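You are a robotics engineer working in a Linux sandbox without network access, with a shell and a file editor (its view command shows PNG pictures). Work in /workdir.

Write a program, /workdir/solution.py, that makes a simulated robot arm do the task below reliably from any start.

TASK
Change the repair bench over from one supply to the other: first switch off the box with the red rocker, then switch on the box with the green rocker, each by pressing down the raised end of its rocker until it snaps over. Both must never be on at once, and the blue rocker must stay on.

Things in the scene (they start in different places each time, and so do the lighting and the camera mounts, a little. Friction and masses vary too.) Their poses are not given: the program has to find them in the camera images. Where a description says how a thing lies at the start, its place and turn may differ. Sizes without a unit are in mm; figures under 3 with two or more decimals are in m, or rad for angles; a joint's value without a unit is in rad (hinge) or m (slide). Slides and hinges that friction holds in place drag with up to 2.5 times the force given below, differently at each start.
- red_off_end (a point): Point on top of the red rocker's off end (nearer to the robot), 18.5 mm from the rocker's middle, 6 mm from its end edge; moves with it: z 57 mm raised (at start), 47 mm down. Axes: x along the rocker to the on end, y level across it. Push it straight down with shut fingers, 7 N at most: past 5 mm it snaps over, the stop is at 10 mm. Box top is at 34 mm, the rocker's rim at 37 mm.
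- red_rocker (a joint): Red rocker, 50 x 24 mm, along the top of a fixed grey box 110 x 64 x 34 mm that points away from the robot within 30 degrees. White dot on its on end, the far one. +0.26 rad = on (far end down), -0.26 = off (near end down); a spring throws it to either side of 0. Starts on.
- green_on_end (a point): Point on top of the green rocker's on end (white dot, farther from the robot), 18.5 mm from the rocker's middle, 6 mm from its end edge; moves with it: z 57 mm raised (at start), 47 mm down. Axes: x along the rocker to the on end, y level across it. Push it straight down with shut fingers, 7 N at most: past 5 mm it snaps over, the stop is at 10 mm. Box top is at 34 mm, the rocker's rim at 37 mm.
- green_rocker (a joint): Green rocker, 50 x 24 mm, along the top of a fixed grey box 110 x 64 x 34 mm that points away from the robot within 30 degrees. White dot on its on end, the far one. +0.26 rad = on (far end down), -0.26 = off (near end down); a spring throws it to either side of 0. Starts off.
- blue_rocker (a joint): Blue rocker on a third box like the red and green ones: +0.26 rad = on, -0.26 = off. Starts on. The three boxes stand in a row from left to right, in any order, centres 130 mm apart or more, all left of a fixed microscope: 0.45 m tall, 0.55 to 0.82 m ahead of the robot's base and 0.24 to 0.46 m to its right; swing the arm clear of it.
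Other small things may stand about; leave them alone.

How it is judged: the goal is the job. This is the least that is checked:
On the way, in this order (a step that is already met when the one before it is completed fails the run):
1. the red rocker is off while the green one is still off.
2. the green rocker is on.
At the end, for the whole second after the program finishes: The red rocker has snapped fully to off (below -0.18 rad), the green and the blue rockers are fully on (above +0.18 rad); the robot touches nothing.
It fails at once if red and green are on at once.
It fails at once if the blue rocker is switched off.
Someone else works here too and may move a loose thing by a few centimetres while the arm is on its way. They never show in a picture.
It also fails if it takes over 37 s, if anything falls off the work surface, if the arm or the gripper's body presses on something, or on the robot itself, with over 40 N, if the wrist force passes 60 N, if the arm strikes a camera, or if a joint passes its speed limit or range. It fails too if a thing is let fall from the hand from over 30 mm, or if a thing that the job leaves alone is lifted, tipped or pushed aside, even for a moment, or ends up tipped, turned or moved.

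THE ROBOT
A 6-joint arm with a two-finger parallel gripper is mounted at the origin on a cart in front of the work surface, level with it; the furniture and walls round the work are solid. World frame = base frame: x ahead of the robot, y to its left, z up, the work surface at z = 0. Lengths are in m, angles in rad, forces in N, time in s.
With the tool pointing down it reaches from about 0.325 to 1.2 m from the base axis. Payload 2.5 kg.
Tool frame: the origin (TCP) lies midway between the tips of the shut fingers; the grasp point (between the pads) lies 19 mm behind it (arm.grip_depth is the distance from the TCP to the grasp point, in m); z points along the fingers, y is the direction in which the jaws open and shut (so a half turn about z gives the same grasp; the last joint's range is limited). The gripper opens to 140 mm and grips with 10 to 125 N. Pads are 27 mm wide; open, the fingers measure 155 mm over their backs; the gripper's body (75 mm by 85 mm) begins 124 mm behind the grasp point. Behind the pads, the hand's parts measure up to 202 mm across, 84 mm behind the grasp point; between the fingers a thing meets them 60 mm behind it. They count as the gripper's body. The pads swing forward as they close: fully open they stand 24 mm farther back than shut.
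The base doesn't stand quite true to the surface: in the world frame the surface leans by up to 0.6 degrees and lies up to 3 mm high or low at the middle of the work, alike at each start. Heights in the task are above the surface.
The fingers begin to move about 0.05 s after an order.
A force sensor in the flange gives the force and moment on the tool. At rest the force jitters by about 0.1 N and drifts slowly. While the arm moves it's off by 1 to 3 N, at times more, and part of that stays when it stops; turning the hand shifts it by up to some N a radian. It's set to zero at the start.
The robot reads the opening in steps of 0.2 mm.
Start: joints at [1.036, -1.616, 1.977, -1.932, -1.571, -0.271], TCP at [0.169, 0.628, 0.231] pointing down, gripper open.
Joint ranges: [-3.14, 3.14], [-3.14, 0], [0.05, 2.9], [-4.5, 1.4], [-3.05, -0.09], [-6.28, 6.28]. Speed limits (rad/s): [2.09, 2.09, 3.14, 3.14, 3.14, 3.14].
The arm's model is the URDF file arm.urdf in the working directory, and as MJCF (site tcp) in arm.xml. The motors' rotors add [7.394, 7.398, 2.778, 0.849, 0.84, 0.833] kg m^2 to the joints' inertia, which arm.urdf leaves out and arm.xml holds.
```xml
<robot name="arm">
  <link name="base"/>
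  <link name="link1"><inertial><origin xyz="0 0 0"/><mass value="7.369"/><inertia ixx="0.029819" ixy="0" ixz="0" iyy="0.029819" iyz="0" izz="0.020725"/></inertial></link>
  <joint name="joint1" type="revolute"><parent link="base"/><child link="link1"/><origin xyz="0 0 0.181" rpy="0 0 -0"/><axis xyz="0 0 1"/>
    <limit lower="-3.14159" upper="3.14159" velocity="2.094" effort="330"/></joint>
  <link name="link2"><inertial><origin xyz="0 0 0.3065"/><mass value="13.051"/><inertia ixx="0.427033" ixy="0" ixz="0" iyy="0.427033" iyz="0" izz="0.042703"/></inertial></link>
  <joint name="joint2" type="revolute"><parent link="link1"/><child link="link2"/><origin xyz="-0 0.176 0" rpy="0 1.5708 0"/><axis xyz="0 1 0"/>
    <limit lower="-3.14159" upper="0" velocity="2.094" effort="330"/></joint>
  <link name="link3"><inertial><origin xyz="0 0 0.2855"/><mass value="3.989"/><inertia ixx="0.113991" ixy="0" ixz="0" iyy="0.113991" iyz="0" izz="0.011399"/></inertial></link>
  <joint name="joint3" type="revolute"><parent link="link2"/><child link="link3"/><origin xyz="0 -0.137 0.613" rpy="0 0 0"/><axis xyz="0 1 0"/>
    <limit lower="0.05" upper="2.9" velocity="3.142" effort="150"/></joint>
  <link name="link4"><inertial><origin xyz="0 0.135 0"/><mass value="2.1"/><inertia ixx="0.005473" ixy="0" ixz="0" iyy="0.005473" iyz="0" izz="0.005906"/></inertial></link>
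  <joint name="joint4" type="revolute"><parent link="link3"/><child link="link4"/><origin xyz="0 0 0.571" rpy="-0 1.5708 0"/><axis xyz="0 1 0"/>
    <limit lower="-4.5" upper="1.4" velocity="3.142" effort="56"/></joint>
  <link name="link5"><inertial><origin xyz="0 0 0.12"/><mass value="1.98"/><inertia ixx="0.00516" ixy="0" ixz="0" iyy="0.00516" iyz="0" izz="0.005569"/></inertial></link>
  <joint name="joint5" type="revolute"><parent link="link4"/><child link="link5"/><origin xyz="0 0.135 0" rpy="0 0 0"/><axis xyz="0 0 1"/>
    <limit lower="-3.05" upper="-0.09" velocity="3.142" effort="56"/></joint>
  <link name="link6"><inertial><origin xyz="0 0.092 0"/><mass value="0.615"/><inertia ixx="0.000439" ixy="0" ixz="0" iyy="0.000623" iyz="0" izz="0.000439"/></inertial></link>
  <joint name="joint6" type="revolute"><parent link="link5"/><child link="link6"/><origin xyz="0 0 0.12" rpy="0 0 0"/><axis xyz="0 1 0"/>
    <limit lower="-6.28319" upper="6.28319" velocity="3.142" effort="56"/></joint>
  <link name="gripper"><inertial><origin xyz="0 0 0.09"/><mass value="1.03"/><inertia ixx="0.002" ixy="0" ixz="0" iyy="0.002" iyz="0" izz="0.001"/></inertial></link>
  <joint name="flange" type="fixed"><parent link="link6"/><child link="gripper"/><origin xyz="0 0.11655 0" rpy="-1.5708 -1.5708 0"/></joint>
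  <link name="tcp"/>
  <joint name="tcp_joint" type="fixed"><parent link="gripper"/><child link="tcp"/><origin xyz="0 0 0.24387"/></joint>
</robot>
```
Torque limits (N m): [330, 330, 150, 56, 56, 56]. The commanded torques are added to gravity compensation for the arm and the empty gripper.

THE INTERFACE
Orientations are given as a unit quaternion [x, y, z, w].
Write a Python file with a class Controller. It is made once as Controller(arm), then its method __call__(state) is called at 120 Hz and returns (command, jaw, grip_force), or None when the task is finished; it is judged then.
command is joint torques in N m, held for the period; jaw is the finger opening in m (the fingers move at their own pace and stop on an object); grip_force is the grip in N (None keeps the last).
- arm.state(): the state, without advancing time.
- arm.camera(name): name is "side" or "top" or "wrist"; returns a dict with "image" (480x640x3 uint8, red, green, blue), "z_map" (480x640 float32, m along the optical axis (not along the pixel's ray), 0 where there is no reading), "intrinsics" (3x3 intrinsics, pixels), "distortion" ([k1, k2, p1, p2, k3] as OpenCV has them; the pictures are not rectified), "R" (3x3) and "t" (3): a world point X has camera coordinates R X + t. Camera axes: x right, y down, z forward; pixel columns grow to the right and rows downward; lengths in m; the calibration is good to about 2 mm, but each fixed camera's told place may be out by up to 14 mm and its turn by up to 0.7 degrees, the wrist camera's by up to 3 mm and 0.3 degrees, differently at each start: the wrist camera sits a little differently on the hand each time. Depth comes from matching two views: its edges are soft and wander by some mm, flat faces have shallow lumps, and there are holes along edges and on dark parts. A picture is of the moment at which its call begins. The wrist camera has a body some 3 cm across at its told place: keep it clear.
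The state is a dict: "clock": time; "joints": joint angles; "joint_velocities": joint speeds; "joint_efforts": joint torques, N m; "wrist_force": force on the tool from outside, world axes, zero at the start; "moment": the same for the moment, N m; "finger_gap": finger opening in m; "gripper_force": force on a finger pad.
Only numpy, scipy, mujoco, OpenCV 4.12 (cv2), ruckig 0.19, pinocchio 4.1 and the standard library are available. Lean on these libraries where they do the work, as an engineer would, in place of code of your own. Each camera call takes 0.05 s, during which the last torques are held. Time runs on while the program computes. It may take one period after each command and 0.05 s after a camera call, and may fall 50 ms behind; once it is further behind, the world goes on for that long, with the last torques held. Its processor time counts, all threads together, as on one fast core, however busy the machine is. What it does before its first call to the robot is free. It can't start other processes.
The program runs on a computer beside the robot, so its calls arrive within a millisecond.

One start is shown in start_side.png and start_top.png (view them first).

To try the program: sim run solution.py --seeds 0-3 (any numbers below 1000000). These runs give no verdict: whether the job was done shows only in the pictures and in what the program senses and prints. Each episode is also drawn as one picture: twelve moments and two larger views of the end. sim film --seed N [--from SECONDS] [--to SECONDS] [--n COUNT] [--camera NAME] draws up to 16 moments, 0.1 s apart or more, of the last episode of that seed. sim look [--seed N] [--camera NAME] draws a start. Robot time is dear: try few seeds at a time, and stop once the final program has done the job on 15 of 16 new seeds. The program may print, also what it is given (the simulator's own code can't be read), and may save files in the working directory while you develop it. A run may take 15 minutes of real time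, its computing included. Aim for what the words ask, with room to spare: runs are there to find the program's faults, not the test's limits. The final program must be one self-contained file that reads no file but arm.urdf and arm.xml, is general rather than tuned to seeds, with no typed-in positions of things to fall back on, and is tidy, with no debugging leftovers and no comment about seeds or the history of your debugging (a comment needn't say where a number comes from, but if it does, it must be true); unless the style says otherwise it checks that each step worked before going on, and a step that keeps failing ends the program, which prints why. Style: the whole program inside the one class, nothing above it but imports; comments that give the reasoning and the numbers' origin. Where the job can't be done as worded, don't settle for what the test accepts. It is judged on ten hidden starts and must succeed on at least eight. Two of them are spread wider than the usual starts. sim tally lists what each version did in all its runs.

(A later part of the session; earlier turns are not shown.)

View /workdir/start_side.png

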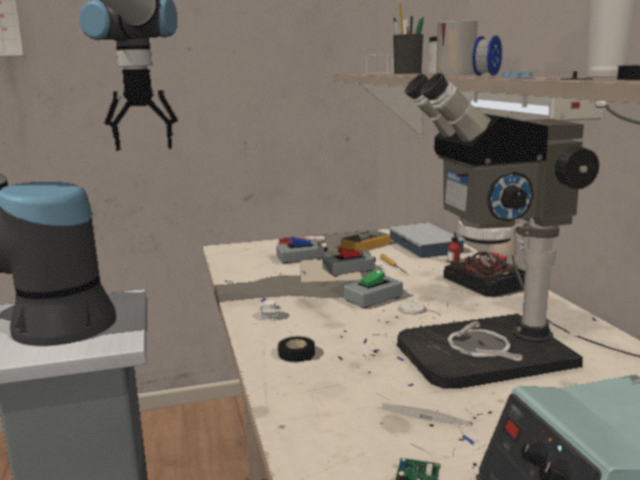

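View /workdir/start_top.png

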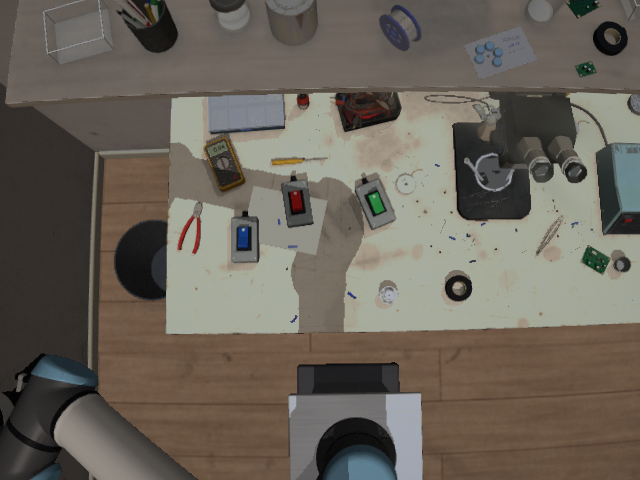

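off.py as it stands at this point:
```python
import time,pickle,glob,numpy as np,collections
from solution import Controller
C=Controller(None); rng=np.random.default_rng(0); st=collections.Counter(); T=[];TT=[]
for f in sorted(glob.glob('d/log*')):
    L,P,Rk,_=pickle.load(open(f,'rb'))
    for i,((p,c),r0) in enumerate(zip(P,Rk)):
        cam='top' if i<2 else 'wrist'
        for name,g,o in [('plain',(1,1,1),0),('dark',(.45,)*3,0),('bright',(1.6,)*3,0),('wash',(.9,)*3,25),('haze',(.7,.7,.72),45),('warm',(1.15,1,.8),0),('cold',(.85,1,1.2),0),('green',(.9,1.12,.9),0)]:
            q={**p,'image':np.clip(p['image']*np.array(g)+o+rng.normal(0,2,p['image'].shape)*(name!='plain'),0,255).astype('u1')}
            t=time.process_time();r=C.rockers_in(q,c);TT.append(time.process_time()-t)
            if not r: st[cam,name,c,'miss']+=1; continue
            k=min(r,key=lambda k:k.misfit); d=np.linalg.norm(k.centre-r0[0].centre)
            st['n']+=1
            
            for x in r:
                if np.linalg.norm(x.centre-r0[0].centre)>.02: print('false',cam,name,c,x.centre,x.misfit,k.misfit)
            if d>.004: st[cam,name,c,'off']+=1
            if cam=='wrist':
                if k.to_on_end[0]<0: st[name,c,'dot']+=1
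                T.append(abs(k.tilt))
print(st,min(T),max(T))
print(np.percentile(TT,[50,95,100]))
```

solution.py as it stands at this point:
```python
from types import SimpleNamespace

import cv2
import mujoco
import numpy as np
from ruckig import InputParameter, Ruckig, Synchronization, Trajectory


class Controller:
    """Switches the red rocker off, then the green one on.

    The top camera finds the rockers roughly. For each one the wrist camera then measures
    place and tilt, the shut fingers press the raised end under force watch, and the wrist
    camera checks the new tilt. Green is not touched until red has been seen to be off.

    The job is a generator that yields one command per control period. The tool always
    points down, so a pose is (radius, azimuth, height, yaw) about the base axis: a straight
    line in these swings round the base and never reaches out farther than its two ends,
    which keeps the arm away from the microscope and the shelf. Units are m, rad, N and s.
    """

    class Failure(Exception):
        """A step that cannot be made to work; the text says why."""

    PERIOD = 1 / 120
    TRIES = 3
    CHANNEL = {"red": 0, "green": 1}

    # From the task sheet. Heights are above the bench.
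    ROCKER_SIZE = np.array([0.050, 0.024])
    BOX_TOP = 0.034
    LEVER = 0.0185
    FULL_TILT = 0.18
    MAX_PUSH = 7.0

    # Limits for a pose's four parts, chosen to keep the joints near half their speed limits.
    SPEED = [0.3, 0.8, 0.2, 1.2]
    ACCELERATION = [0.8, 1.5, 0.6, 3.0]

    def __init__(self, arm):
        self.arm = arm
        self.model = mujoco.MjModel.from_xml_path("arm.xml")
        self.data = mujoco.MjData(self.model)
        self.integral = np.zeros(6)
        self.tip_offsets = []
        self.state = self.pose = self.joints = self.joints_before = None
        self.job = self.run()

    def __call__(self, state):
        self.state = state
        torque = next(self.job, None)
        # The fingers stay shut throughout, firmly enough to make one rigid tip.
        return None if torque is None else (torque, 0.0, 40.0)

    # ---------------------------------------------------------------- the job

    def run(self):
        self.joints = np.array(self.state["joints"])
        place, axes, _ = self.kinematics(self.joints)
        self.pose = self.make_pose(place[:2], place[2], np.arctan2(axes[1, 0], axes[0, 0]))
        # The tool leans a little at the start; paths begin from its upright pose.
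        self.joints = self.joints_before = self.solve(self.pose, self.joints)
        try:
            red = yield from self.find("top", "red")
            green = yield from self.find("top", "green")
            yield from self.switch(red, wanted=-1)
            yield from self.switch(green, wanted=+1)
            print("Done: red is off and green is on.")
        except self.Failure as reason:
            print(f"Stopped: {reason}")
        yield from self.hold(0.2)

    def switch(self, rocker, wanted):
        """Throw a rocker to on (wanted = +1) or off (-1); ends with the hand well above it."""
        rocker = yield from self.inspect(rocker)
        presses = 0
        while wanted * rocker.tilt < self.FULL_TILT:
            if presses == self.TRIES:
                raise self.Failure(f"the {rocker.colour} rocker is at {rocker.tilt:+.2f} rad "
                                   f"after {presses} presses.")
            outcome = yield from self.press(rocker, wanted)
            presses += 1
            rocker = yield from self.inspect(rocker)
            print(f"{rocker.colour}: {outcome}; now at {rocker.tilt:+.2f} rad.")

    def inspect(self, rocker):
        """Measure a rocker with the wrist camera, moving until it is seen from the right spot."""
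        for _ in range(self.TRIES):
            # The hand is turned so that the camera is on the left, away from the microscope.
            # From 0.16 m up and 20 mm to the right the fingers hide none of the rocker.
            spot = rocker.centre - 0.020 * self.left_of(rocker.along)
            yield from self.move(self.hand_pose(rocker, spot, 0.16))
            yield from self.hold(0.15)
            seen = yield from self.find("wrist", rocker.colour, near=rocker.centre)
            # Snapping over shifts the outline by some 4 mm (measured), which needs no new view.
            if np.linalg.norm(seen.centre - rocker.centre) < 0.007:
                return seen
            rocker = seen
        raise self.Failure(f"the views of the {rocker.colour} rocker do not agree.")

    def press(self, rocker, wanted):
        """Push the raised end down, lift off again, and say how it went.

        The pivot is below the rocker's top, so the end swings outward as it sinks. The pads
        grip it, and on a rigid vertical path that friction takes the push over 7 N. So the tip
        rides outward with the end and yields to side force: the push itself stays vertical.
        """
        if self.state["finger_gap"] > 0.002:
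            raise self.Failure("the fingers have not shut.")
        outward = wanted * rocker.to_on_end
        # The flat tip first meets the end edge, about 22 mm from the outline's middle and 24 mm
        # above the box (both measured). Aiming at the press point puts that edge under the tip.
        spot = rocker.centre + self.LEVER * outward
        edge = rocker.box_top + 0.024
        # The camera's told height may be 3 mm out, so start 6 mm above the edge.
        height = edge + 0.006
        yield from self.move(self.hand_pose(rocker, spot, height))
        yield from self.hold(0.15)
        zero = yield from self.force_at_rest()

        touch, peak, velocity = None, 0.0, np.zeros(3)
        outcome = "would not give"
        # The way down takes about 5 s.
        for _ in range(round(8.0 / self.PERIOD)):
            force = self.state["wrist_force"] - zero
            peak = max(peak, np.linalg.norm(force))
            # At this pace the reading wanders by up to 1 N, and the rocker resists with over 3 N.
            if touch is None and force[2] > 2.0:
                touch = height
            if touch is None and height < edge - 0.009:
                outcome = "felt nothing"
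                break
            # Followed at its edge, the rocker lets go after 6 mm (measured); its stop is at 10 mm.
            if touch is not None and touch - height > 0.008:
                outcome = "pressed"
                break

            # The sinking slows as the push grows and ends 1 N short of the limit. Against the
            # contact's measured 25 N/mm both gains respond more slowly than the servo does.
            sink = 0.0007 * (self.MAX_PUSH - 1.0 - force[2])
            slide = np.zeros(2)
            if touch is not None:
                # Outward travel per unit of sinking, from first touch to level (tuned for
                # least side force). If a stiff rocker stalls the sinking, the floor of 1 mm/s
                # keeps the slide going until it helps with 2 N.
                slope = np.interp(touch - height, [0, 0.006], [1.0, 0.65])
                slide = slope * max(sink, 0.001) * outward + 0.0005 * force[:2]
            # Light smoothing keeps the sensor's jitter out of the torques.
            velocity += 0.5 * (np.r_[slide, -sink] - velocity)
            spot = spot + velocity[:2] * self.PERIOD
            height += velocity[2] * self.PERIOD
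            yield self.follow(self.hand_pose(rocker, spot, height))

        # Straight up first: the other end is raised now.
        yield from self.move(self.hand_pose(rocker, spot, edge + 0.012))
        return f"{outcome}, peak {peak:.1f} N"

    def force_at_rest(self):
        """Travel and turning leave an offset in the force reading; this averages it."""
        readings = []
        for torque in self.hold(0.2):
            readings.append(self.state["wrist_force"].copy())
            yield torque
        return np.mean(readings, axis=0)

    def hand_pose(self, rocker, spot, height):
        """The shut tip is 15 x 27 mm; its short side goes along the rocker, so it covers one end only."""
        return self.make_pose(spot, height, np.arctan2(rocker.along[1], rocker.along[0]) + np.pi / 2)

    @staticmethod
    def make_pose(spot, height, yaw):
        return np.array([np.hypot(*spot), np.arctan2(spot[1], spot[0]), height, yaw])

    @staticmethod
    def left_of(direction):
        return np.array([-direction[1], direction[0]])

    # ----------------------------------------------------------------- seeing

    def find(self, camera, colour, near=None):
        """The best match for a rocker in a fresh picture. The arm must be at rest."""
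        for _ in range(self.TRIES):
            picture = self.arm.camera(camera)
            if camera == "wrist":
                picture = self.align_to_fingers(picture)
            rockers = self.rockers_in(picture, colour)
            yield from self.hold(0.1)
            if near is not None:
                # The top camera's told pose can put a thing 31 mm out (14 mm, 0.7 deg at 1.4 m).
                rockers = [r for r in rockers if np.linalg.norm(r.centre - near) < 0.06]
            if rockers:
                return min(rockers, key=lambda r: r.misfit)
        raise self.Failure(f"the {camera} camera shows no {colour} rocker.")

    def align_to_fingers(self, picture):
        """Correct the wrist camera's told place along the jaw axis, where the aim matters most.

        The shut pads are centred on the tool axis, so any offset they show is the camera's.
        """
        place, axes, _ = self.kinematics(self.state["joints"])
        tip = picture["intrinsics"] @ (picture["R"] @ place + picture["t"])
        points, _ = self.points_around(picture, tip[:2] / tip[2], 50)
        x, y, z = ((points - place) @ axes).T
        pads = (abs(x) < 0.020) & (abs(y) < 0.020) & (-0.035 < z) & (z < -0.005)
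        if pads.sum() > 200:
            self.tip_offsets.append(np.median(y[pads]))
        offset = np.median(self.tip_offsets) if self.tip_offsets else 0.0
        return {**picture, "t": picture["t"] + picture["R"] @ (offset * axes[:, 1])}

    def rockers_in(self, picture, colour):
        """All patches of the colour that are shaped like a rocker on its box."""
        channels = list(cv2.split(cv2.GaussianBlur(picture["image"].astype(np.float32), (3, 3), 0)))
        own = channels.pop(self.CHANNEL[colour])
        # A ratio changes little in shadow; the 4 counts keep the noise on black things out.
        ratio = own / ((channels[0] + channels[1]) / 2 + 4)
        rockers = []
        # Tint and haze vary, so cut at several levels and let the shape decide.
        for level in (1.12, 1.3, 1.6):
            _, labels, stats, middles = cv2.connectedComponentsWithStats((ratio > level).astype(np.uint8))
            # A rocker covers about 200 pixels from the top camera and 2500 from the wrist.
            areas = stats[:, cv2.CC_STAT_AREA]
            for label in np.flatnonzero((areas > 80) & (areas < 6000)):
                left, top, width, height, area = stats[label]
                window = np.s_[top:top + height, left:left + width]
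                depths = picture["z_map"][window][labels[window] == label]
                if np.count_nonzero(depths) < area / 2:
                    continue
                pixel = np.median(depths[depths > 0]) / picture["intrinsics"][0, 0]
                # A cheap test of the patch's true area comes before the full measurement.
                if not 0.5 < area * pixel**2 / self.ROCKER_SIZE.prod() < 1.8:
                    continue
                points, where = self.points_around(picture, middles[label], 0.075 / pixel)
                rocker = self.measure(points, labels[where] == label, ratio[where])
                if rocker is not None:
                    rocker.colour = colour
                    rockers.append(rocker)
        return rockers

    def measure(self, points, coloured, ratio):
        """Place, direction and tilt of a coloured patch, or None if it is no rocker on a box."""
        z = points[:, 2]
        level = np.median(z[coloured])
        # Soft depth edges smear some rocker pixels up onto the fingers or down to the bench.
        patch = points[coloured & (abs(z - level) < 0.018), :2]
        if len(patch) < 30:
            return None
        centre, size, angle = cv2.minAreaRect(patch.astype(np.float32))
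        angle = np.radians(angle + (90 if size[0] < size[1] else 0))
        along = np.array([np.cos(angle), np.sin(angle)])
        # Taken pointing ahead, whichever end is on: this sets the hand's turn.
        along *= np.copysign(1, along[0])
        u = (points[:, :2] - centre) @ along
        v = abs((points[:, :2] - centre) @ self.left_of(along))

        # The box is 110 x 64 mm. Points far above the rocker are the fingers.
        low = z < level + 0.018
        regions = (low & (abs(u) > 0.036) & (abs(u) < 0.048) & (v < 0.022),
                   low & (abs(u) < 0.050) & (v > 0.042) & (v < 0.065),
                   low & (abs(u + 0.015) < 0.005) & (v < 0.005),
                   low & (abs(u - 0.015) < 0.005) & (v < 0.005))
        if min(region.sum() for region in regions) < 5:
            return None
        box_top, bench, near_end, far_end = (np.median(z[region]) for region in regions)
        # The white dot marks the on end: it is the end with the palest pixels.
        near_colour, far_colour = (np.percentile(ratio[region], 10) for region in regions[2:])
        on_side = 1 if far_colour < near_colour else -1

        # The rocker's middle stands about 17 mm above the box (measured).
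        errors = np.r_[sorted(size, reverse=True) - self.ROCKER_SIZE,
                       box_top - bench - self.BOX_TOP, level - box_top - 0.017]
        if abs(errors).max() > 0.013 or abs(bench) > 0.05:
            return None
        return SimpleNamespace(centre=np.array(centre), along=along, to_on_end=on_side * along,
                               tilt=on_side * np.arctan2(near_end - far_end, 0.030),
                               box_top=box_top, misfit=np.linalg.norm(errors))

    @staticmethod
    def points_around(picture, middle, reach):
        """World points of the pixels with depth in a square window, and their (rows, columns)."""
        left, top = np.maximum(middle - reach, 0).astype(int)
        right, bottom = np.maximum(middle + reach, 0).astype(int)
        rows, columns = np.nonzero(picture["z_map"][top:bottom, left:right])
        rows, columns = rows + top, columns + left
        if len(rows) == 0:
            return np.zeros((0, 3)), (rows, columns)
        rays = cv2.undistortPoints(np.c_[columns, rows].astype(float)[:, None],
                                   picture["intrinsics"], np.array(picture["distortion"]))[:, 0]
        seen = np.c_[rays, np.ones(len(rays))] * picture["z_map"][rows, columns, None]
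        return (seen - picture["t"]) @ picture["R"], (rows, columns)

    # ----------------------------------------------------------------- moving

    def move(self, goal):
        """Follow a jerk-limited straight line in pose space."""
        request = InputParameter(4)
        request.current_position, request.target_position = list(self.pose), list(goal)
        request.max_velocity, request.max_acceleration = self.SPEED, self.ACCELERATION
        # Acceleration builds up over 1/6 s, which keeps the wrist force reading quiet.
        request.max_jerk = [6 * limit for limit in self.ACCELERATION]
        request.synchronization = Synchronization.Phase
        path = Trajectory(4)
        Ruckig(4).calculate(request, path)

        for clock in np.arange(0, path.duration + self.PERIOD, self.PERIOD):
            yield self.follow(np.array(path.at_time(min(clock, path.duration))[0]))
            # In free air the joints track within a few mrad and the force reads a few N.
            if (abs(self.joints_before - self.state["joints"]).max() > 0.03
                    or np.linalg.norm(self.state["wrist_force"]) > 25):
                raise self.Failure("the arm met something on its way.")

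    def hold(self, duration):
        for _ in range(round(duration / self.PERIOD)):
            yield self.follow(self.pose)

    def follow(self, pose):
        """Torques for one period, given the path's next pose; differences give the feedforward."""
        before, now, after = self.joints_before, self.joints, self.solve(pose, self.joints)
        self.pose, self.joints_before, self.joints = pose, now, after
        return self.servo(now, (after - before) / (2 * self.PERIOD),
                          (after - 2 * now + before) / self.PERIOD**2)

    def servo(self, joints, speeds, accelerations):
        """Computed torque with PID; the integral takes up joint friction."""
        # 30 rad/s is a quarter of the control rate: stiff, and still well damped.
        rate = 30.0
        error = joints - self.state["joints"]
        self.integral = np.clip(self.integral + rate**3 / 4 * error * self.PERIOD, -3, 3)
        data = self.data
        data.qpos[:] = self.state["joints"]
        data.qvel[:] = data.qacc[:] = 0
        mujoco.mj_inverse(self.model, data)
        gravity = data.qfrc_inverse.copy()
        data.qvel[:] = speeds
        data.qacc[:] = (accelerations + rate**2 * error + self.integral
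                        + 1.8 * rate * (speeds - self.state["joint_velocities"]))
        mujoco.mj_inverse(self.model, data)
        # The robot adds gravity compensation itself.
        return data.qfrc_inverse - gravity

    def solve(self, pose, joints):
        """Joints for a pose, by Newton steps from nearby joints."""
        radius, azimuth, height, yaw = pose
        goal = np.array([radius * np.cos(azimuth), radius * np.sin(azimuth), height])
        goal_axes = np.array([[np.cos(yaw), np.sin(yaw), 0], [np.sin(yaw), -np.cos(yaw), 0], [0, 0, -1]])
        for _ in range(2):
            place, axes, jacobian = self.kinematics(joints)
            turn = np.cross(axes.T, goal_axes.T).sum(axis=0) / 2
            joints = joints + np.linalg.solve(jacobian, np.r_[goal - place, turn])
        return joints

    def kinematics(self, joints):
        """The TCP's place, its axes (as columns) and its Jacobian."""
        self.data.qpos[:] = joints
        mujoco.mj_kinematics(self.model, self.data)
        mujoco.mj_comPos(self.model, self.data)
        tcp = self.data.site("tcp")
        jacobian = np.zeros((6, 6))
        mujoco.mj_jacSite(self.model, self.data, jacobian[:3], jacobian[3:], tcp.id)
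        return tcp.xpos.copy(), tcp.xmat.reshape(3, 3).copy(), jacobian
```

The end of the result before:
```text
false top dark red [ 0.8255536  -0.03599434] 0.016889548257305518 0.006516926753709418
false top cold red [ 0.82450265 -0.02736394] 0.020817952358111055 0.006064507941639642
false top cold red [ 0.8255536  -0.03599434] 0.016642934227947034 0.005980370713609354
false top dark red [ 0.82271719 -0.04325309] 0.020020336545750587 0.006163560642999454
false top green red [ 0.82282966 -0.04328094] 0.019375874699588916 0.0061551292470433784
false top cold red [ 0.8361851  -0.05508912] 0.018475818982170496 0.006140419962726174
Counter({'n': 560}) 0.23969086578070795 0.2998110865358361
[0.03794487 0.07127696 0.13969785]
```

```bash
cd /workdir; python3 - <<'E'
s=open('solution.py').read()
s=s.replace('''        if abs(errors).max() > 0.013 or abs(bench) > 0.05:
''','''        # In trials rockers fitted within 10 mm and other coloured things no better than 16 mm.
        misfit = np.linalg.norm(errors)
        if misfit > 0.014 or abs(bench) > 0.05:
''').replace("misfit=np.linalg.norm(errors))","misfit=misfit)")
s=s.replace("        self.arm = arm\n","        # All threads count as processor time, so more of them only add overhead.\n        cv2.setNumThreads(1)\n        self.arm = arm\n")
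open('solution.py','w').write(s)
s=open('off.py').read()
s=s.replace("st['n']+=1","st['n']+=1;MF.append(k.misfit)").replace("TT=[]","TT=[];MF=[]")+"print(np.percentile(MF,[50,95,100]))\n"
open('off.py','w').write(s)
E
python3 off.py; cat solution.py
```

```text
Counter({'n': 560}) 0.23969086578070795 0.2998110865358361
[0.03041396 0.06428625 0.13251546]
[0.00391895 0.00697584 0.01143641]
from types import SimpleNamespace

import cv2
import mujoco
import numpy as np
from ruckig import InputParameter, Ruckig, Synchronization, Trajectory


class Controller:
    """Switches the red rocker off, then the green one on.

    The top camera finds the rockers roughly. For each one the wrist camera then measures
    place and tilt, the shut fingers press the raised end under force watch, and the wrist
    camera checks the new tilt. Green is not touched until red has been seen to be off.

    The job is a generator that yields one command per control period. The tool always
    points down, so a pose is (radius, azimuth, height, yaw) about the base axis: a straight
    line in these swings round the base and never reaches out farther than its two ends,
    which keeps the arm away from the microscope and the shelf. Units are m, rad, N and s.
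    """

    class Failure(Exception):
        """A step that cannot be made to work; the text says why."""

    PERIOD = 1 / 120
    TRIES = 3
    CHANNEL = {"red": 0, "green": 1}

    # From the task sheet. Heights are above the bench.
    ROCKER_SIZE = np.array([0.050, 0.024])
    BOX_TOP = 0.034
    LEVER = 0.0185
    FULL_TILT = 0.18
    MAX_PUSH = 7.0

    # Limits for a pose's four parts, chosen to keep the joints near half their speed limits.
    SPEED = [0.3, 0.8, 0.2, 1.2]
    ACCELERATION = [0.8, 1.5, 0.6, 3.0]

    def __init__(self, arm):
        # All threads count as processor time, so more of them only add overhead.
        cv2.setNumThreads(1)
        self.arm = arm
        self.model = mujoco.MjModel.from_xml_path("arm.xml")
        self.data = mujoco.MjData(self.model)
        self.integral = np.zeros(6)
        self.tip_offsets = []
        self.state = self.pose = self.joints = self.joints_before = None
        self.job = self.run()

    def __call__(self, state):
        self.state = state
        torque = next(self.job, None)
        # The fingers stay shut throughout, firmly enough to make one rigid tip.
        return None if torque is None else (torque, 0.0, 40.0)

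    # ---------------------------------------------------------------- the job

    def run(self):
        self.joints = np.array(self.state["joints"])
        place, axes, _ = self.kinematics(self.joints)
        self.pose = self.make_pose(place[:2], place[2], np.arctan2(axes[1, 0], axes[0, 0]))
        # The tool leans a little at the start; paths begin from its upright pose.
        self.joints = self.joints_before = self.solve(self.pose, self.joints)
        try:
            red = yield from self.find("top", "red")
            green = yield from self.find("top", "green")
            yield from self.switch(red, wanted=-1)
            yield from self.switch(green, wanted=+1)
            print("Done: red is off and green is on.")
        except self.Failure as reason:
            print(f"Stopped: {reason}")
        yield from self.hold(0.2)

    def switch(self, rocker, wanted):
        """Throw a rocker to on (wanted = +1) or off (-1); ends with the hand well above it."""
        rocker = yield from self.inspect(rocker)
        presses = 0
        while wanted * rocker.tilt < self.FULL_TILT:
            if presses == self.TRIES:
                raise self.Failure(f"the {rocker.colour} rocker is at {rocker.tilt:+.2f} rad "
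                                   f"after {presses} presses.")
            outcome = yield from self.press(rocker, wanted)
            presses += 1
            rocker = yield from self.inspect(rocker)
            print(f"{rocker.colour}: {outcome}; now at {rocker.tilt:+.2f} rad.")

    def inspect(self, rocker):
        """Measure a rocker with the wrist camera, moving until it is seen from the right spot."""
        for _ in range(self.TRIES):
            # The hand is turned so that the camera is on the left, away from the microscope.
            # From 0.16 m up and 20 mm to the right the fingers hide none of the rocker.
            spot = rocker.centre - 0.020 * self.left_of(rocker.along)
            yield from self.move(self.hand_pose(rocker, spot, 0.16))
            yield from self.hold(0.15)
            seen = yield from self.find("wrist", rocker.colour, near=rocker.centre)
            # Snapping over shifts the outline by some 4 mm (measured), which needs no new view.
            if np.linalg.norm(seen.centre - rocker.centre) < 0.007:
                return seen
            rocker = seen
        raise self.Failure(f"the views of the {rocker.colour} rocker do not agree.")

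    def press(self, rocker, wanted):
        """Push the raised end down, lift off again, and say how it went.

        The pivot is below the rocker's top, so the end swings outward as it sinks. The pads
        grip it, and on a rigid vertical path that friction takes the push over 7 N. So the tip
        rides outward with the end and yields to side force: the push itself stays vertical.
        """
        if self.state["finger_gap"] > 0.002:
            raise self.Failure("the fingers have not shut.")
        outward = wanted * rocker.to_on_end
        # The flat tip first meets the end edge, about 22 mm from the outline's middle and 24 mm
        # above the box (both measured). Aiming at the press point puts that edge under the tip.
        spot = rocker.centre + self.LEVER * outward
        edge = rocker.box_top + 0.024
        # The camera's told height may be 3 mm out, so start 6 mm above the edge.
        height = edge + 0.006
        yield from self.move(self.hand_pose(rocker, spot, height))
        yield from self.hold(0.15)
        zero = yield from self.force_at_rest()

        touch, peak, velocity = None, 0.0, np.zeros(3)
        outcome = "would not give"
        # The way down takes about 5 s.
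        for _ in range(round(8.0 / self.PERIOD)):
            force = self.state["wrist_force"] - zero
            peak = max(peak, np.linalg.norm(force))
            # At this pace the reading wanders by up to 1 N, and the rocker resists with over 3 N.
            if touch is None and force[2] > 2.0:
                touch = height
            if touch is None and height < edge - 0.009:
                outcome = "felt nothing"
                break
            # Followed at its edge, the rocker lets go after 6 mm (measured); its stop is at 10 mm.
            if touch is not None and touch - height > 0.008:
                outcome = "pressed"
                break

            # The sinking slows as the push grows and ends 1 N short of the limit. Against the
            # contact's measured 25 N/mm both gains respond more slowly than the servo does.
            sink = 0.0007 * (self.MAX_PUSH - 1.0 - force[2])
            slide = np.zeros(2)
            if touch is not None:
                # Outward travel per unit of sinking, from first touch to level (tuned for
                # least side force). If a stiff rocker stalls the sinking, the floor of 1 mm/s
                # keeps the slide going until it helps with 2 N.
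                slope = np.interp(touch - height, [0, 0.006], [1.0, 0.65])
                slide = slope * max(sink, 0.001) * outward + 0.0005 * force[:2]
            # Light smoothing keeps the sensor's jitter out of the torques.
            velocity += 0.5 * (np.r_[slide, -sink] - velocity)
            spot = spot + velocity[:2] * self.PERIOD
            height += velocity[2] * self.PERIOD
            yield self.follow(self.hand_pose(rocker, spot, height))

        # Straight up first: the other end is raised now.
        yield from self.move(self.hand_pose(rocker, spot, edge + 0.012))
        return f"{outcome}, peak {peak:.1f} N"

    def force_at_rest(self):
        """Travel and turning leave an offset in the force reading; this averages it."""
        readings = []
        for torque in self.hold(0.2):
            readings.append(self.state["wrist_force"].copy())
            yield torque
        return np.mean(readings, axis=0)

    def hand_pose(self, rocker, spot, height):
        """The shut tip is 15 x 27 mm; its short side goes along the rocker, so it covers one end only."""
        return self.make_pose(spot, height, np.arctan2(rocker.along[1], rocker.along[0]) + np.pi / 2)

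    @staticmethod
    def make_pose(spot, height, yaw):
        return np.array([np.hypot(*spot), np.arctan2(spot[1], spot[0]), height, yaw])

    @staticmethod
    def left_of(direction):
        return np.array([-direction[1], direction[0]])

    # ----------------------------------------------------------------- seeing

    def find(self, camera, colour, near=None):
        """The best match for a rocker in a fresh picture. The arm must be at rest."""
        for _ in range(self.TRIES):
            picture = self.arm.camera(camera)
            if camera == "wrist":
                picture = self.align_to_fingers(picture)
            rockers = self.rockers_in(picture, colour)
            yield from self.hold(0.1)
            if near is not None:
                # The top camera's told pose can put a thing 31 mm out (14 mm, 0.7 deg at 1.4 m).
                rockers = [r for r in rockers if np.linalg.norm(r.centre - near) < 0.06]
            if rockers:
                return min(rockers, key=lambda r: r.misfit)
        raise self.Failure(f"the {camera} camera shows no {colour} rocker.")

    def align_to_fingers(self, picture):
        """Correct the wrist camera's told place along the jaw axis, where the aim matters most.

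        The shut pads are centred on the tool axis, so any offset they show is the camera's.
        """
        place, axes, _ = self.kinematics(self.state["joints"])
        tip = picture["intrinsics"] @ (picture["R"] @ place + picture["t"])
        points, _ = self.points_around(picture, tip[:2] / tip[2], 50)
        x, y, z = ((points - place) @ axes).T
        pads = (abs(x) < 0.020) & (abs(y) < 0.020) & (-0.035 < z) & (z < -0.005)
        if pads.sum() > 200:
            self.tip_offsets.append(np.median(y[pads]))
        offset = np.median(self.tip_offsets) if self.tip_offsets else 0.0
        return {**picture, "t": picture["t"] + picture["R"] @ (offset * axes[:, 1])}

    def rockers_in(self, picture, colour):
        """All patches of the colour that are shaped like a rocker on its box."""
        channels = list(cv2.split(cv2.GaussianBlur(picture["image"].astype(np.float32), (3, 3), 0)))
        own = channels.pop(self.CHANNEL[colour])
        # A ratio changes little in shadow; the 4 counts keep the noise on black things out.
        ratio = own / ((channels[0] + channels[1]) / 2 + 4)
        rockers = []
        # Tint and haze vary, so cut at several levels and let the shape decide.
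        for level in (1.12, 1.3, 1.6):
            _, labels, stats, middles = cv2.connectedComponentsWithStats((ratio > level).astype(np.uint8))
            # A rocker covers about 200 pixels from the top camera and 2500 from the wrist.
            areas = stats[:, cv2.CC_STAT_AREA]
            for label in np.flatnonzero((areas > 80) & (areas < 6000)):
                left, top, width, height, area = stats[label]
                window = np.s_[top:top + height, left:left + width]
                depths = picture["z_map"][window][labels[window] == label]
                if np.count_nonzero(depths) < area / 2:
                    continue
                pixel = np.median(depths[depths > 0]) / picture["intrinsics"][0, 0]
                # A cheap test of the patch's true area comes before the full measurement.
                if not 0.5 < area * pixel**2 / self.ROCKER_SIZE.prod() < 1.8:
                    continue
                points, where = self.points_around(picture, middles[label], 0.075 / pixel)
                rocker = self.measure(points, labels[where] == label, ratio[where])
                if rocker is not None:
                    rocker.colour = colour
                    rockers.append(rocker)
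        return rockers

    def measure(self, points, coloured, ratio):
        """Place, direction and tilt of a coloured patch, or None if it is no rocker on a box."""
        z = points[:, 2]
        level = np.median(z[coloured])
        # Soft depth edges smear some rocker pixels up onto the fingers or down to the bench.
        patch = points[coloured & (abs(z - level) < 0.018), :2]
        if len(patch) < 30:
            return None
        centre, size, angle = cv2.minAreaRect(patch.astype(np.float32))
        angle = np.radians(angle + (90 if size[0] < size[1] else 0))
        along = np.array([np.cos(angle), np.sin(angle)])
        # Taken pointing ahead, whichever end is on: this sets the hand's turn.
        along *= np.copysign(1, along[0])
        u = (points[:, :2] - centre) @ along
        v = abs((points[:, :2] - centre) @ self.left_of(along))

        # The box is 110 x 64 mm. Points far above the rocker are the fingers.
        low = z < level + 0.018
        regions = (low & (abs(u) > 0.036) & (abs(u) < 0.048) & (v < 0.022),
                   low & (abs(u) < 0.050) & (v > 0.042) & (v < 0.065),
                   low & (abs(u + 0.015) < 0.005) & (v < 0.005),
                   low & (abs(u - 0.015) < 0.005) & (v < 0.005))
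        if min(region.sum() for region in regions) < 5:
            return None
        box_top, bench, near_end, far_end = (np.median(z[region]) for region in regions)
        # The white dot marks the on end: it is the end with the palest pixels.
        near_colour, far_colour = (np.percentile(ratio[region], 10) for region in regions[2:])
        on_side = 1 if far_colour < near_colour else -1

        # The rocker's middle stands about 17 mm above the box (measured).
        errors = np.r_[sorted(size, reverse=True) - self.ROCKER_SIZE,
                       box_top - bench - self.BOX_TOP, level - box_top - 0.017]
        # In trials rockers fitted within 10 mm and other coloured things no better than 16 mm.
        misfit = np.linalg.norm(errors)
        if misfit > 0.014 or abs(bench) > 0.05:
            return None
        return SimpleNamespace(centre=np.array(centre), along=along, to_on_end=on_side * along,
                               tilt=on_side * np.arctan2(near_end - far_end, 0.030),
                               box_top=box_top, misfit=misfit)

    @staticmethod
    def points_around(picture, middle, reach):
        """World points of the pixels with depth in a square window, and their (rows, columns)."""
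        left, top = np.maximum(middle - reach, 0).astype(int)
        right, bottom = np.maximum(middle + reach, 0).astype(int)
        rows, columns = np.nonzero(picture["z_map"][top:bottom, left:right])
        rows, columns = rows + top, columns + left
        if len(rows) == 0:
            return np.zeros((0, 3)), (rows, columns)
        rays = cv2.undistortPoints(np.c_[columns, rows].astype(float)[:, None],
                                   picture["intrinsics"], np.array(picture["distortion"]))[:, 0]
        seen = np.c_[rays, np.ones(len(rays))] * picture["z_map"][rows, columns, None]
        return (seen - picture["t"]) @ picture["R"], (rows, columns)

    # ----------------------------------------------------------------- moving

    def move(self, goal):
        """Follow a jerk-limited straight line in pose space."""
        request = InputParameter(4)
        request.current_position, request.target_position = list(self.pose), list(goal)
        request.max_velocity, request.max_acceleration = self.SPEED, self.ACCELERATION
        # Acceleration builds up over 1/6 s, which keeps the wrist force reading quiet.
        request.max_jerk = [6 * limit for limit in self.ACCELERATION]
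        request.synchronization = Synchronization.Phase
        path = Trajectory(4)
        Ruckig(4).calculate(request, path)

        for clock in np.arange(0, path.duration + self.PERIOD, self.PERIOD):
            yield self.follow(np.array(path.at_time(min(clock, path.duration))[0]))
            # In free air the joints track within a few mrad and the force reads a few N.
            if (abs(self.joints_before - self.state["joints"]).max() > 0.03
                    or np.linalg.norm(self.state["wrist_force"]) > 25):
                raise self.Failure("the arm met something on its way.")

    def hold(self, duration):
        for _ in range(round(duration / self.PERIOD)):
            yield self.follow(self.pose)

    def follow(self, pose):
        """Torques for one period, given the path's next pose; differences give the feedforward."""
        before, now, after = self.joints_before, self.joints, self.solve(pose, self.joints)
        self.pose, self.joints_before, self.joints = pose, now, after
        return self.servo(now, (after - before) / (2 * self.PERIOD),
                          (after - 2 * now + before) / self.PERIOD**2)

    def servo(self, joints, speeds, accelerations):
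        """Computed torque with PID; the integral takes up joint friction."""
        # 30 rad/s is a quarter of the control rate: stiff, and still well damped.
        rate = 30.0
        error = joints - self.state["joints"]
        self.integral = np.clip(self.integral + rate**3 / 4 * error * self.PERIOD, -3, 3)
        data = self.data
        data.qpos[:] = self.state["joints"]
        data.qvel[:] = data.qacc[:] = 0
        mujoco.mj_inverse(self.model, data)
        gravity = data.qfrc_inverse.copy()
        data.qvel[:] = speeds
        data.qacc[:] = (accelerations + rate**2 * error + self.integral
                        + 1.8 * rate * (speeds - self.state["joint_velocities"]))
        mujoco.mj_inverse(self.model, data)
        # The robot adds gravity compensation itself.
        return data.qfrc_inverse - gravity

    def solve(self, pose, joints):
        """Joints for a pose, by Newton steps from nearby joints."""
        radius, azimuth, height, yaw = pose
        goal = np.array([radius * np.cos(azimuth), radius * np.sin(azimuth), height])
        goal_axes = np.array([[np.cos(yaw), np.sin(yaw), 0], [np.sin(yaw), -np.cos(yaw), 0], [0, 0, -1]])
        for _ in range(2):
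            place, axes, jacobian = self.kinematics(joints)
            turn = np.cross(axes.T, goal_axes.T).sum(axis=0) / 2
            joints = joints + np.linalg.solve(jacobian, np.r_[goal - place, turn])
        return joints

    def kinematics(self, joints):
        """The TCP's place, its axes (as columns) and its Jacobian."""
        self.data.qpos[:] = joints
        mujoco.mj_kinematics(self.model, self.data)
        mujoco.mj_comPos(self.model, self.data)
        tcp = self.data.site("tcp")
        jacobian = np.zeros((6, 6))
        mujoco.mj_jacSite(self.model, self.data, jacobian[:3], jacobian[3:], tcp.id)
        return tcp.xpos.copy(), tcp.xmat.reshape(3, 3).copy(), jacobian
```

```bash
cd /workdir; sed -i 's/# In trials rockers fitted within 10 mm and other coloured things no better than 16 mm./# Measured: rockers fit to within 12 mm, other coloured things no better than 16 mm./; s/# 30 rad\/s is a quarter of the control rate: stiff, and still well damped./# 30 rad\/s is 0.25 rad per control period: stiff, and still well damped./' solution.py; sim run solution.py --seeds 110-117
```

```text
seed 110: ran (24.31 s)
  peaks (forces smoothed over 0.04 s; joint_speed as a share of its limit): {'wrist_N': 4.85, 'joint_speed': 0.4}
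  printed:
    red: pressed, peak 5.4 N; now at -0.26 rad.
    green: pressed, peak 5.0 N; now at +0.27 rad.
    Done: red is off and green is on.
seed 111: ran (21.97 s)
  peaks (forces smoothed over 0.04 s; joint_speed as a share of its limit): {'wrist_N': 4.97, 'joint_speed': 0.42}
  printed:
    red: pressed, peak 5.8 N; now at -0.26 rad.
    green: pressed, peak 5.1 N; now at +0.29 rad.
    Done: red is off and green is on.
seed 112: ran (23.27 s)
  peaks (forces smoothed over 0.04 s; joint_speed as a share of its limit): {'wrist_N': 4.36, 'joint_speed': 0.4}
  printed:
    red: pressed, peak 5.0 N; now at -0.28 rad.
    green: pressed, peak 4.7 N; now at +0.27 rad.
    Done: red is off and green is on.
seed 113: ran (23.54 s)
  peaks (forces smoothed over 0.04 s; joint_speed as a share of its limit): {'wrist_N': 4.93, 'joint_speed': 0.4}
  printed:
    red: pressed, peak 5.0 N; now at -0.26 rad.
    green: pressed, peak 4.8 N; now at +0.28 rad.
    Done: red is off and green is on.
seed 114: ran (23.57 s)
  peaks (forces smoothed over 0.04 s; joint_speed as a share of its limit): {'wrist_N': 5.23, 'joint_speed': 0.42}
  printed:
    red: pressed, peak 5.3 N; now at -0.27 rad.
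    green: pressed, peak 5.5 N; now at +0.29 rad.
    Done: red is off and green is on.
seed 115: ran (21.12 s)
  peaks (forces smoothed over 0.04 s; joint_speed as a share of its limit): {'wrist_N': 5.29, 'joint_speed': 0.46}
  printed:
    red: pressed, peak 5.3 N; now at -0.28 rad.
    green: pressed, peak 5.5 N; now at +0.30 rad.
    Done: red is off and green is on.
seed 116: ran (21.35 s)
  peaks (forces smoothed over 0.04 s; joint_speed as a share of its limit): {'wrist_N': 4.8, 'joint_speed': 0.44}
  printed:
    red: pressed, peak 5.5 N; now at -0.27 rad.
    green: pressed, peak 4.0 N; now at +0.29 rad.
    Done: red is off and green is on.
seed 117: ran (22.39 s)
  peaks (forces smoothed over 0.04 s; joint_speed as a share of its limit): {'wrist_N': 4.85, 'joint_speed': 0.39}
  printed:
    red: pressed, peak 5.3 N; now at -0.27 rad.
    green: pressed, peak 5.4 N; now at +0.27 rad.
    Done: red is off and green is on.
seed 110 drawn, picture: /workdir/pics/film_23_110.png
seed 111 drawn, picture: /workdir/pics/film_23_111.png
seed 112 drawn, picture: /workdir/pics/film_23_112.png
seed 113 drawn, picture: /workdir/pics/film_23_113.png
seed 114 drawn, picture: /workdir/pics/film_23_114.png
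seed 115 drawn, picture: /workdir/pics/film_23_115.png
seed 116 drawn, picture: /workdir/pics/film_23_116.png
seed 117 drawn, picture: /workdir/pics/film_23_117.png
8 run
```

```bash
cd /workdir; sim run solution.py --seeds 118-125 | grep -v drawn; sim tally
```

View /workdir/pics/film_23_110.png

```text
seed 118: ran (22.87 s)
  peaks (forces smoothed over 0.04 s; joint_speed as a share of its limit): {'wrist_N': 4.83, 'joint_speed': 0.4}
  printed:
    red: pressed, peak 5.7 N; now at -0.23 rad.
    green: pressed, peak 5.0 N; now at +0.28 rad.
    Done: red is off and green is on.
seed 119: ran (22.8 s)
  peaks (forces smoothed over 0.04 s; joint_speed as a share of its limit): {'wrist_N': 4.91, 'joint_speed': 0.44}
  printed:
    red: pressed, peak 5.3 N; now at -0.25 rad.
    green: pressed, peak 4.4 N; now at +0.29 rad.
    Done: red is off and green is on.
seed 120: ran (22.62 s)
  peaks (forces smoothed over 0.04 s; joint_speed as a share of its limit): {'wrist_N': 5.01, 'joint_speed': 0.38}
  printed:
    red: pressed, peak 5.3 N; now at -0.28 rad.
    green: pressed, peak 5.0 N; now at +0.30 rad.
    Done: red is off and green is on.
seed 121: ran (25.22 s)
  peaks (forces smoothed over 0.04 s; joint_speed as a share of its limit): {'wrist_N': 4.65, 'joint_speed': 0.48}
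  printed:
    red: pressed, peak 5.1 N; now at -0.28 rad.
    green: pressed, peak 5.5 N; now at +0.27 rad.
    Done: red is off and green is on.
seed 122: ran (23.88 s)
  peaks (forces smoothed over 0.04 s; joint_speed as a share of its limit): {'wrist_N': 5.5, 'joint_speed': 0.42}
  printed:
    red: pressed, peak 6.0 N; now at -0.25 rad.
    green: pressed, peak 5.2 N; now at +0.27 rad.
    Done: red is off and green is on.
seed 123: ran (23.37 s)
  peaks (forces smoothed over 0.04 s; joint_speed as a share of its limit): {'wrist_N': 4.65, 'joint_speed': 0.42}
  printed:
    red: pressed, peak 4.9 N; now at -0.27 rad.
    green: pressed, peak 5.0 N; now at +0.28 rad.
    Done: red is off and green is on.
seed 124: ran (22.43 s)
  peaks (forces smoothed over 0.04 s; joint_speed as a share of its limit): {'wrist_N': 4.93, 'joint_speed': 0.42}
  printed:
    red: pressed, peak 5.7 N; now at -0.27 rad.
    green: pressed, peak 4.8 N; now at +0.27 rad.
    Done: red is off and green is on.
seed 125: ran (22.59 s)
  peaks (forces smoothed over 0.04 s; joint_speed as a share of its limit): {'wrist_N': 5.15, 'joint_speed': 0.45}
  printed:
    red: pressed, peak 5.5 N; now at -0.28 rad.
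    green: pressed, peak 4.2 N; now at +0.28 rad.
    Done: red is off and green is on.
8 run
version 1, dump.py: 3 runs, on seeds 1-3; peak wrist force 0 N, highest fall 0 mm, largest shift of a thing to be left alone 0 mm
version 2, base.py: 2 runs, on seeds 1-2; peak wrist force 2 N, highest fall 0 mm, largest shift of a thing to be left alone 0 mm
version 3, dbg.py: 2 runs, on seeds 1-2; peak wrist force 7 N, highest fall 0 mm, largest shift of a thing to be left alone 0 mm
version 4, dbg.py: 2 runs, on seeds 1-2; peak wrist force 5 N, highest fall 0 mm, largest shift of a thing to be left alone 0 mm
version 5, dbg.py: 6 runs, on seeds 3-8; peak wrist force 5 N, highest fall 0 mm, largest shift of a thing to be left alone 0 mm
version 6, solution.py as it stands: 16 runs, on seeds 110-125; peak wrist force 6 N, highest fall 0 mm, largest shift of a thing to be left alone 0 mm
```

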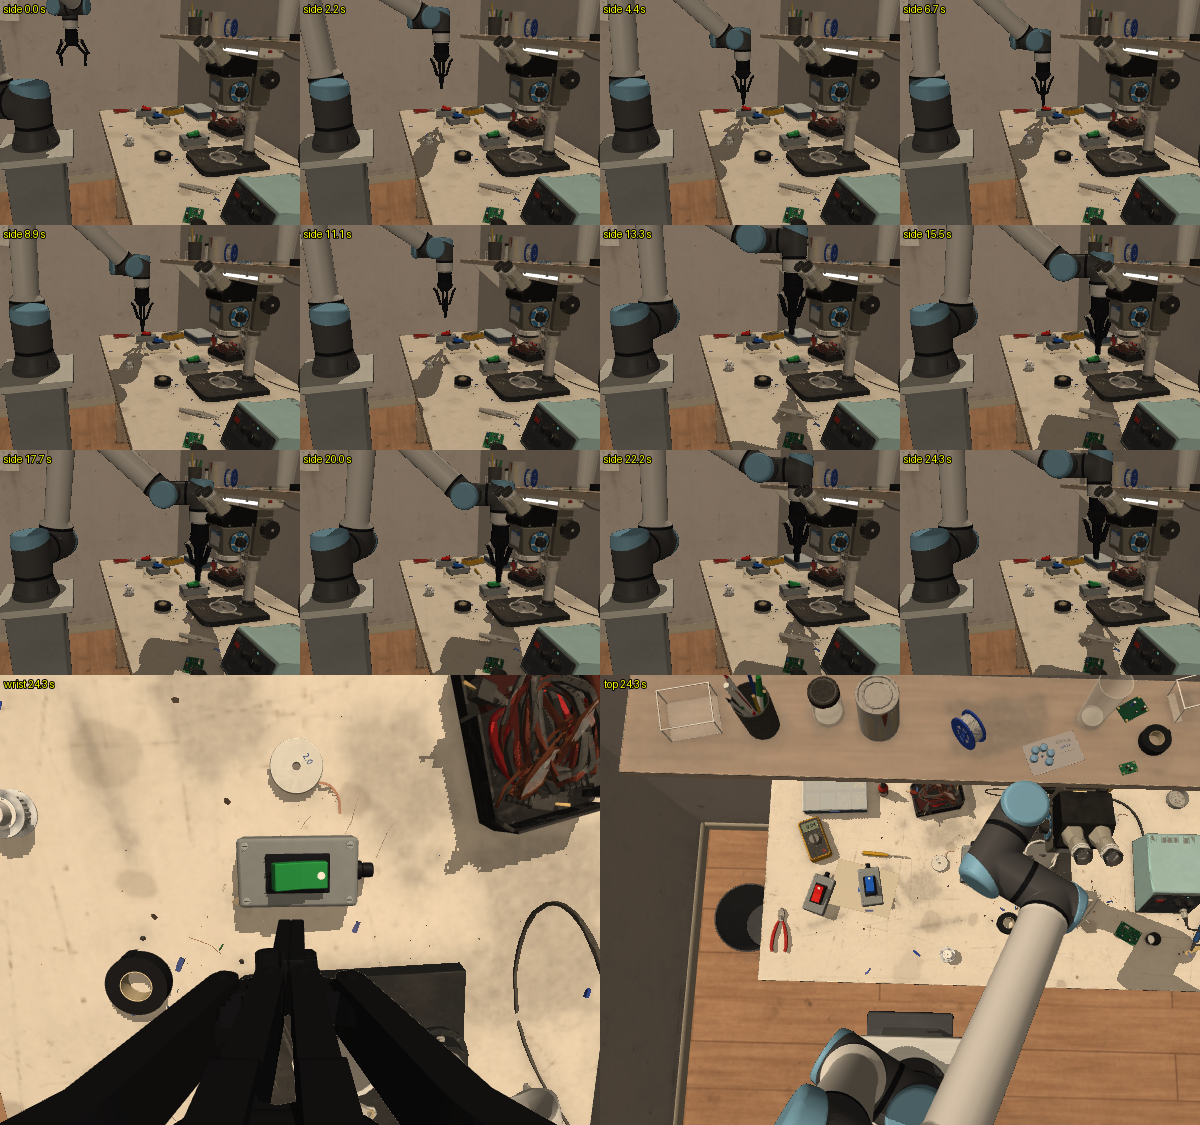

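```bash
cd /workdir; python3 -c "
import cv2,numpy as np,glob
o=[]
for s in range(110,126):
    I=cv2.imread(sorted(glob.glob(f'pics/film_*_{s}.png'))[-1]); o.append(np.hstack([I[790:970,210:390],I[815:995,770:1070]]))
cv2.imwrite('pics/ends.png',np.vstack([np.hstack(o[i:i+4]) for i in range(0,16,4)]))"; rm -rf d an*.py base.py dbg.py dump.py f2.py fz.py off.py wrap.txt l.txt m.png __pycache__; ls
```

View /workdir/pics/ends.png

```text
arm.urdf
arm.xml
pics
solution.py
start_side.png
start_top.png
```

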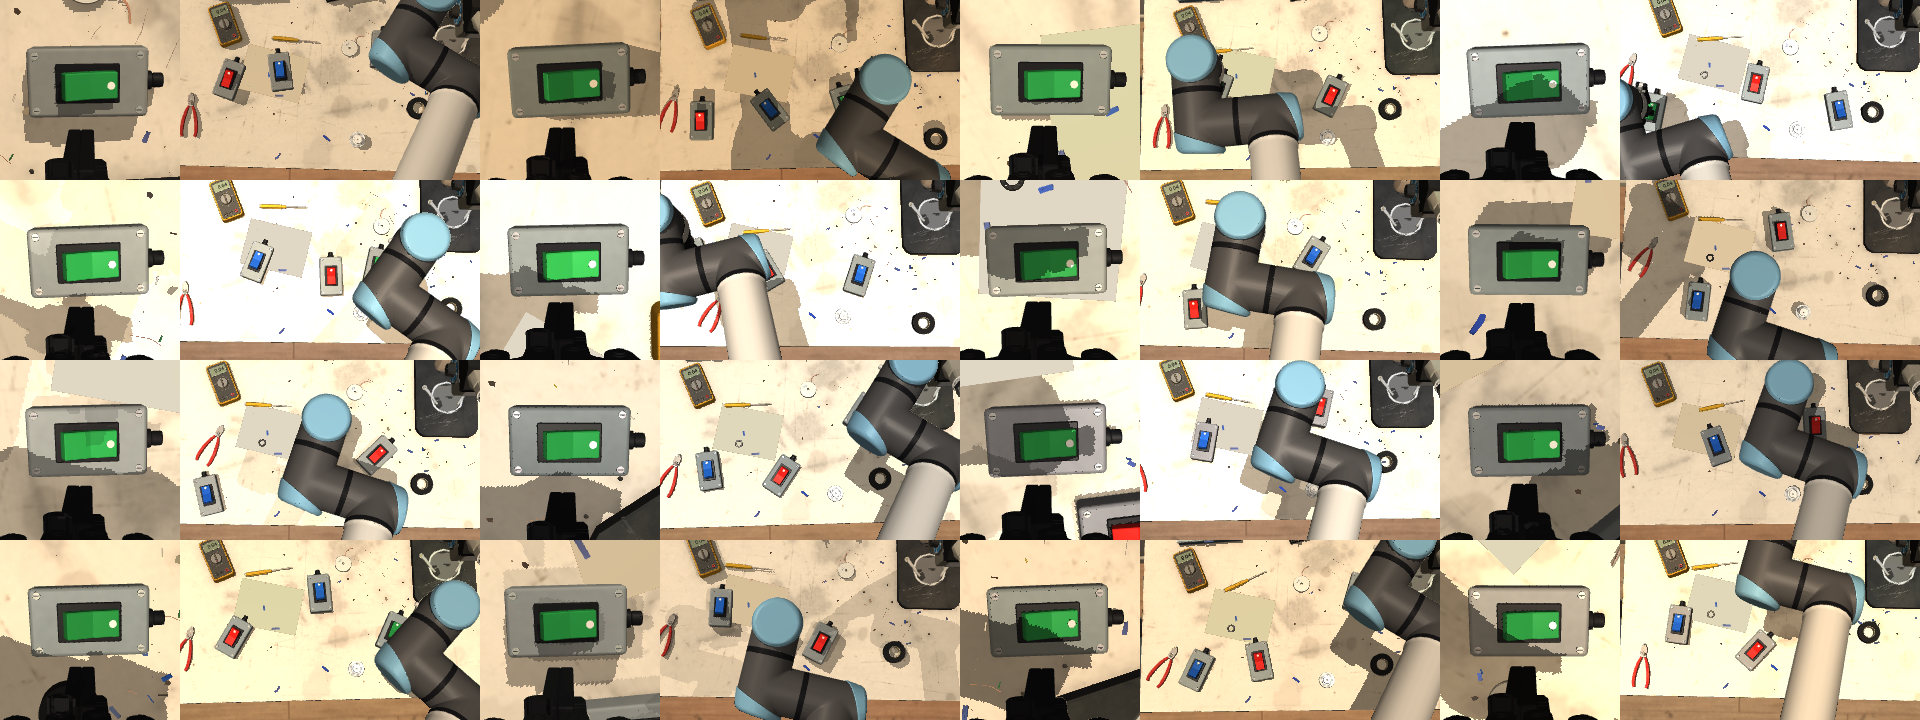

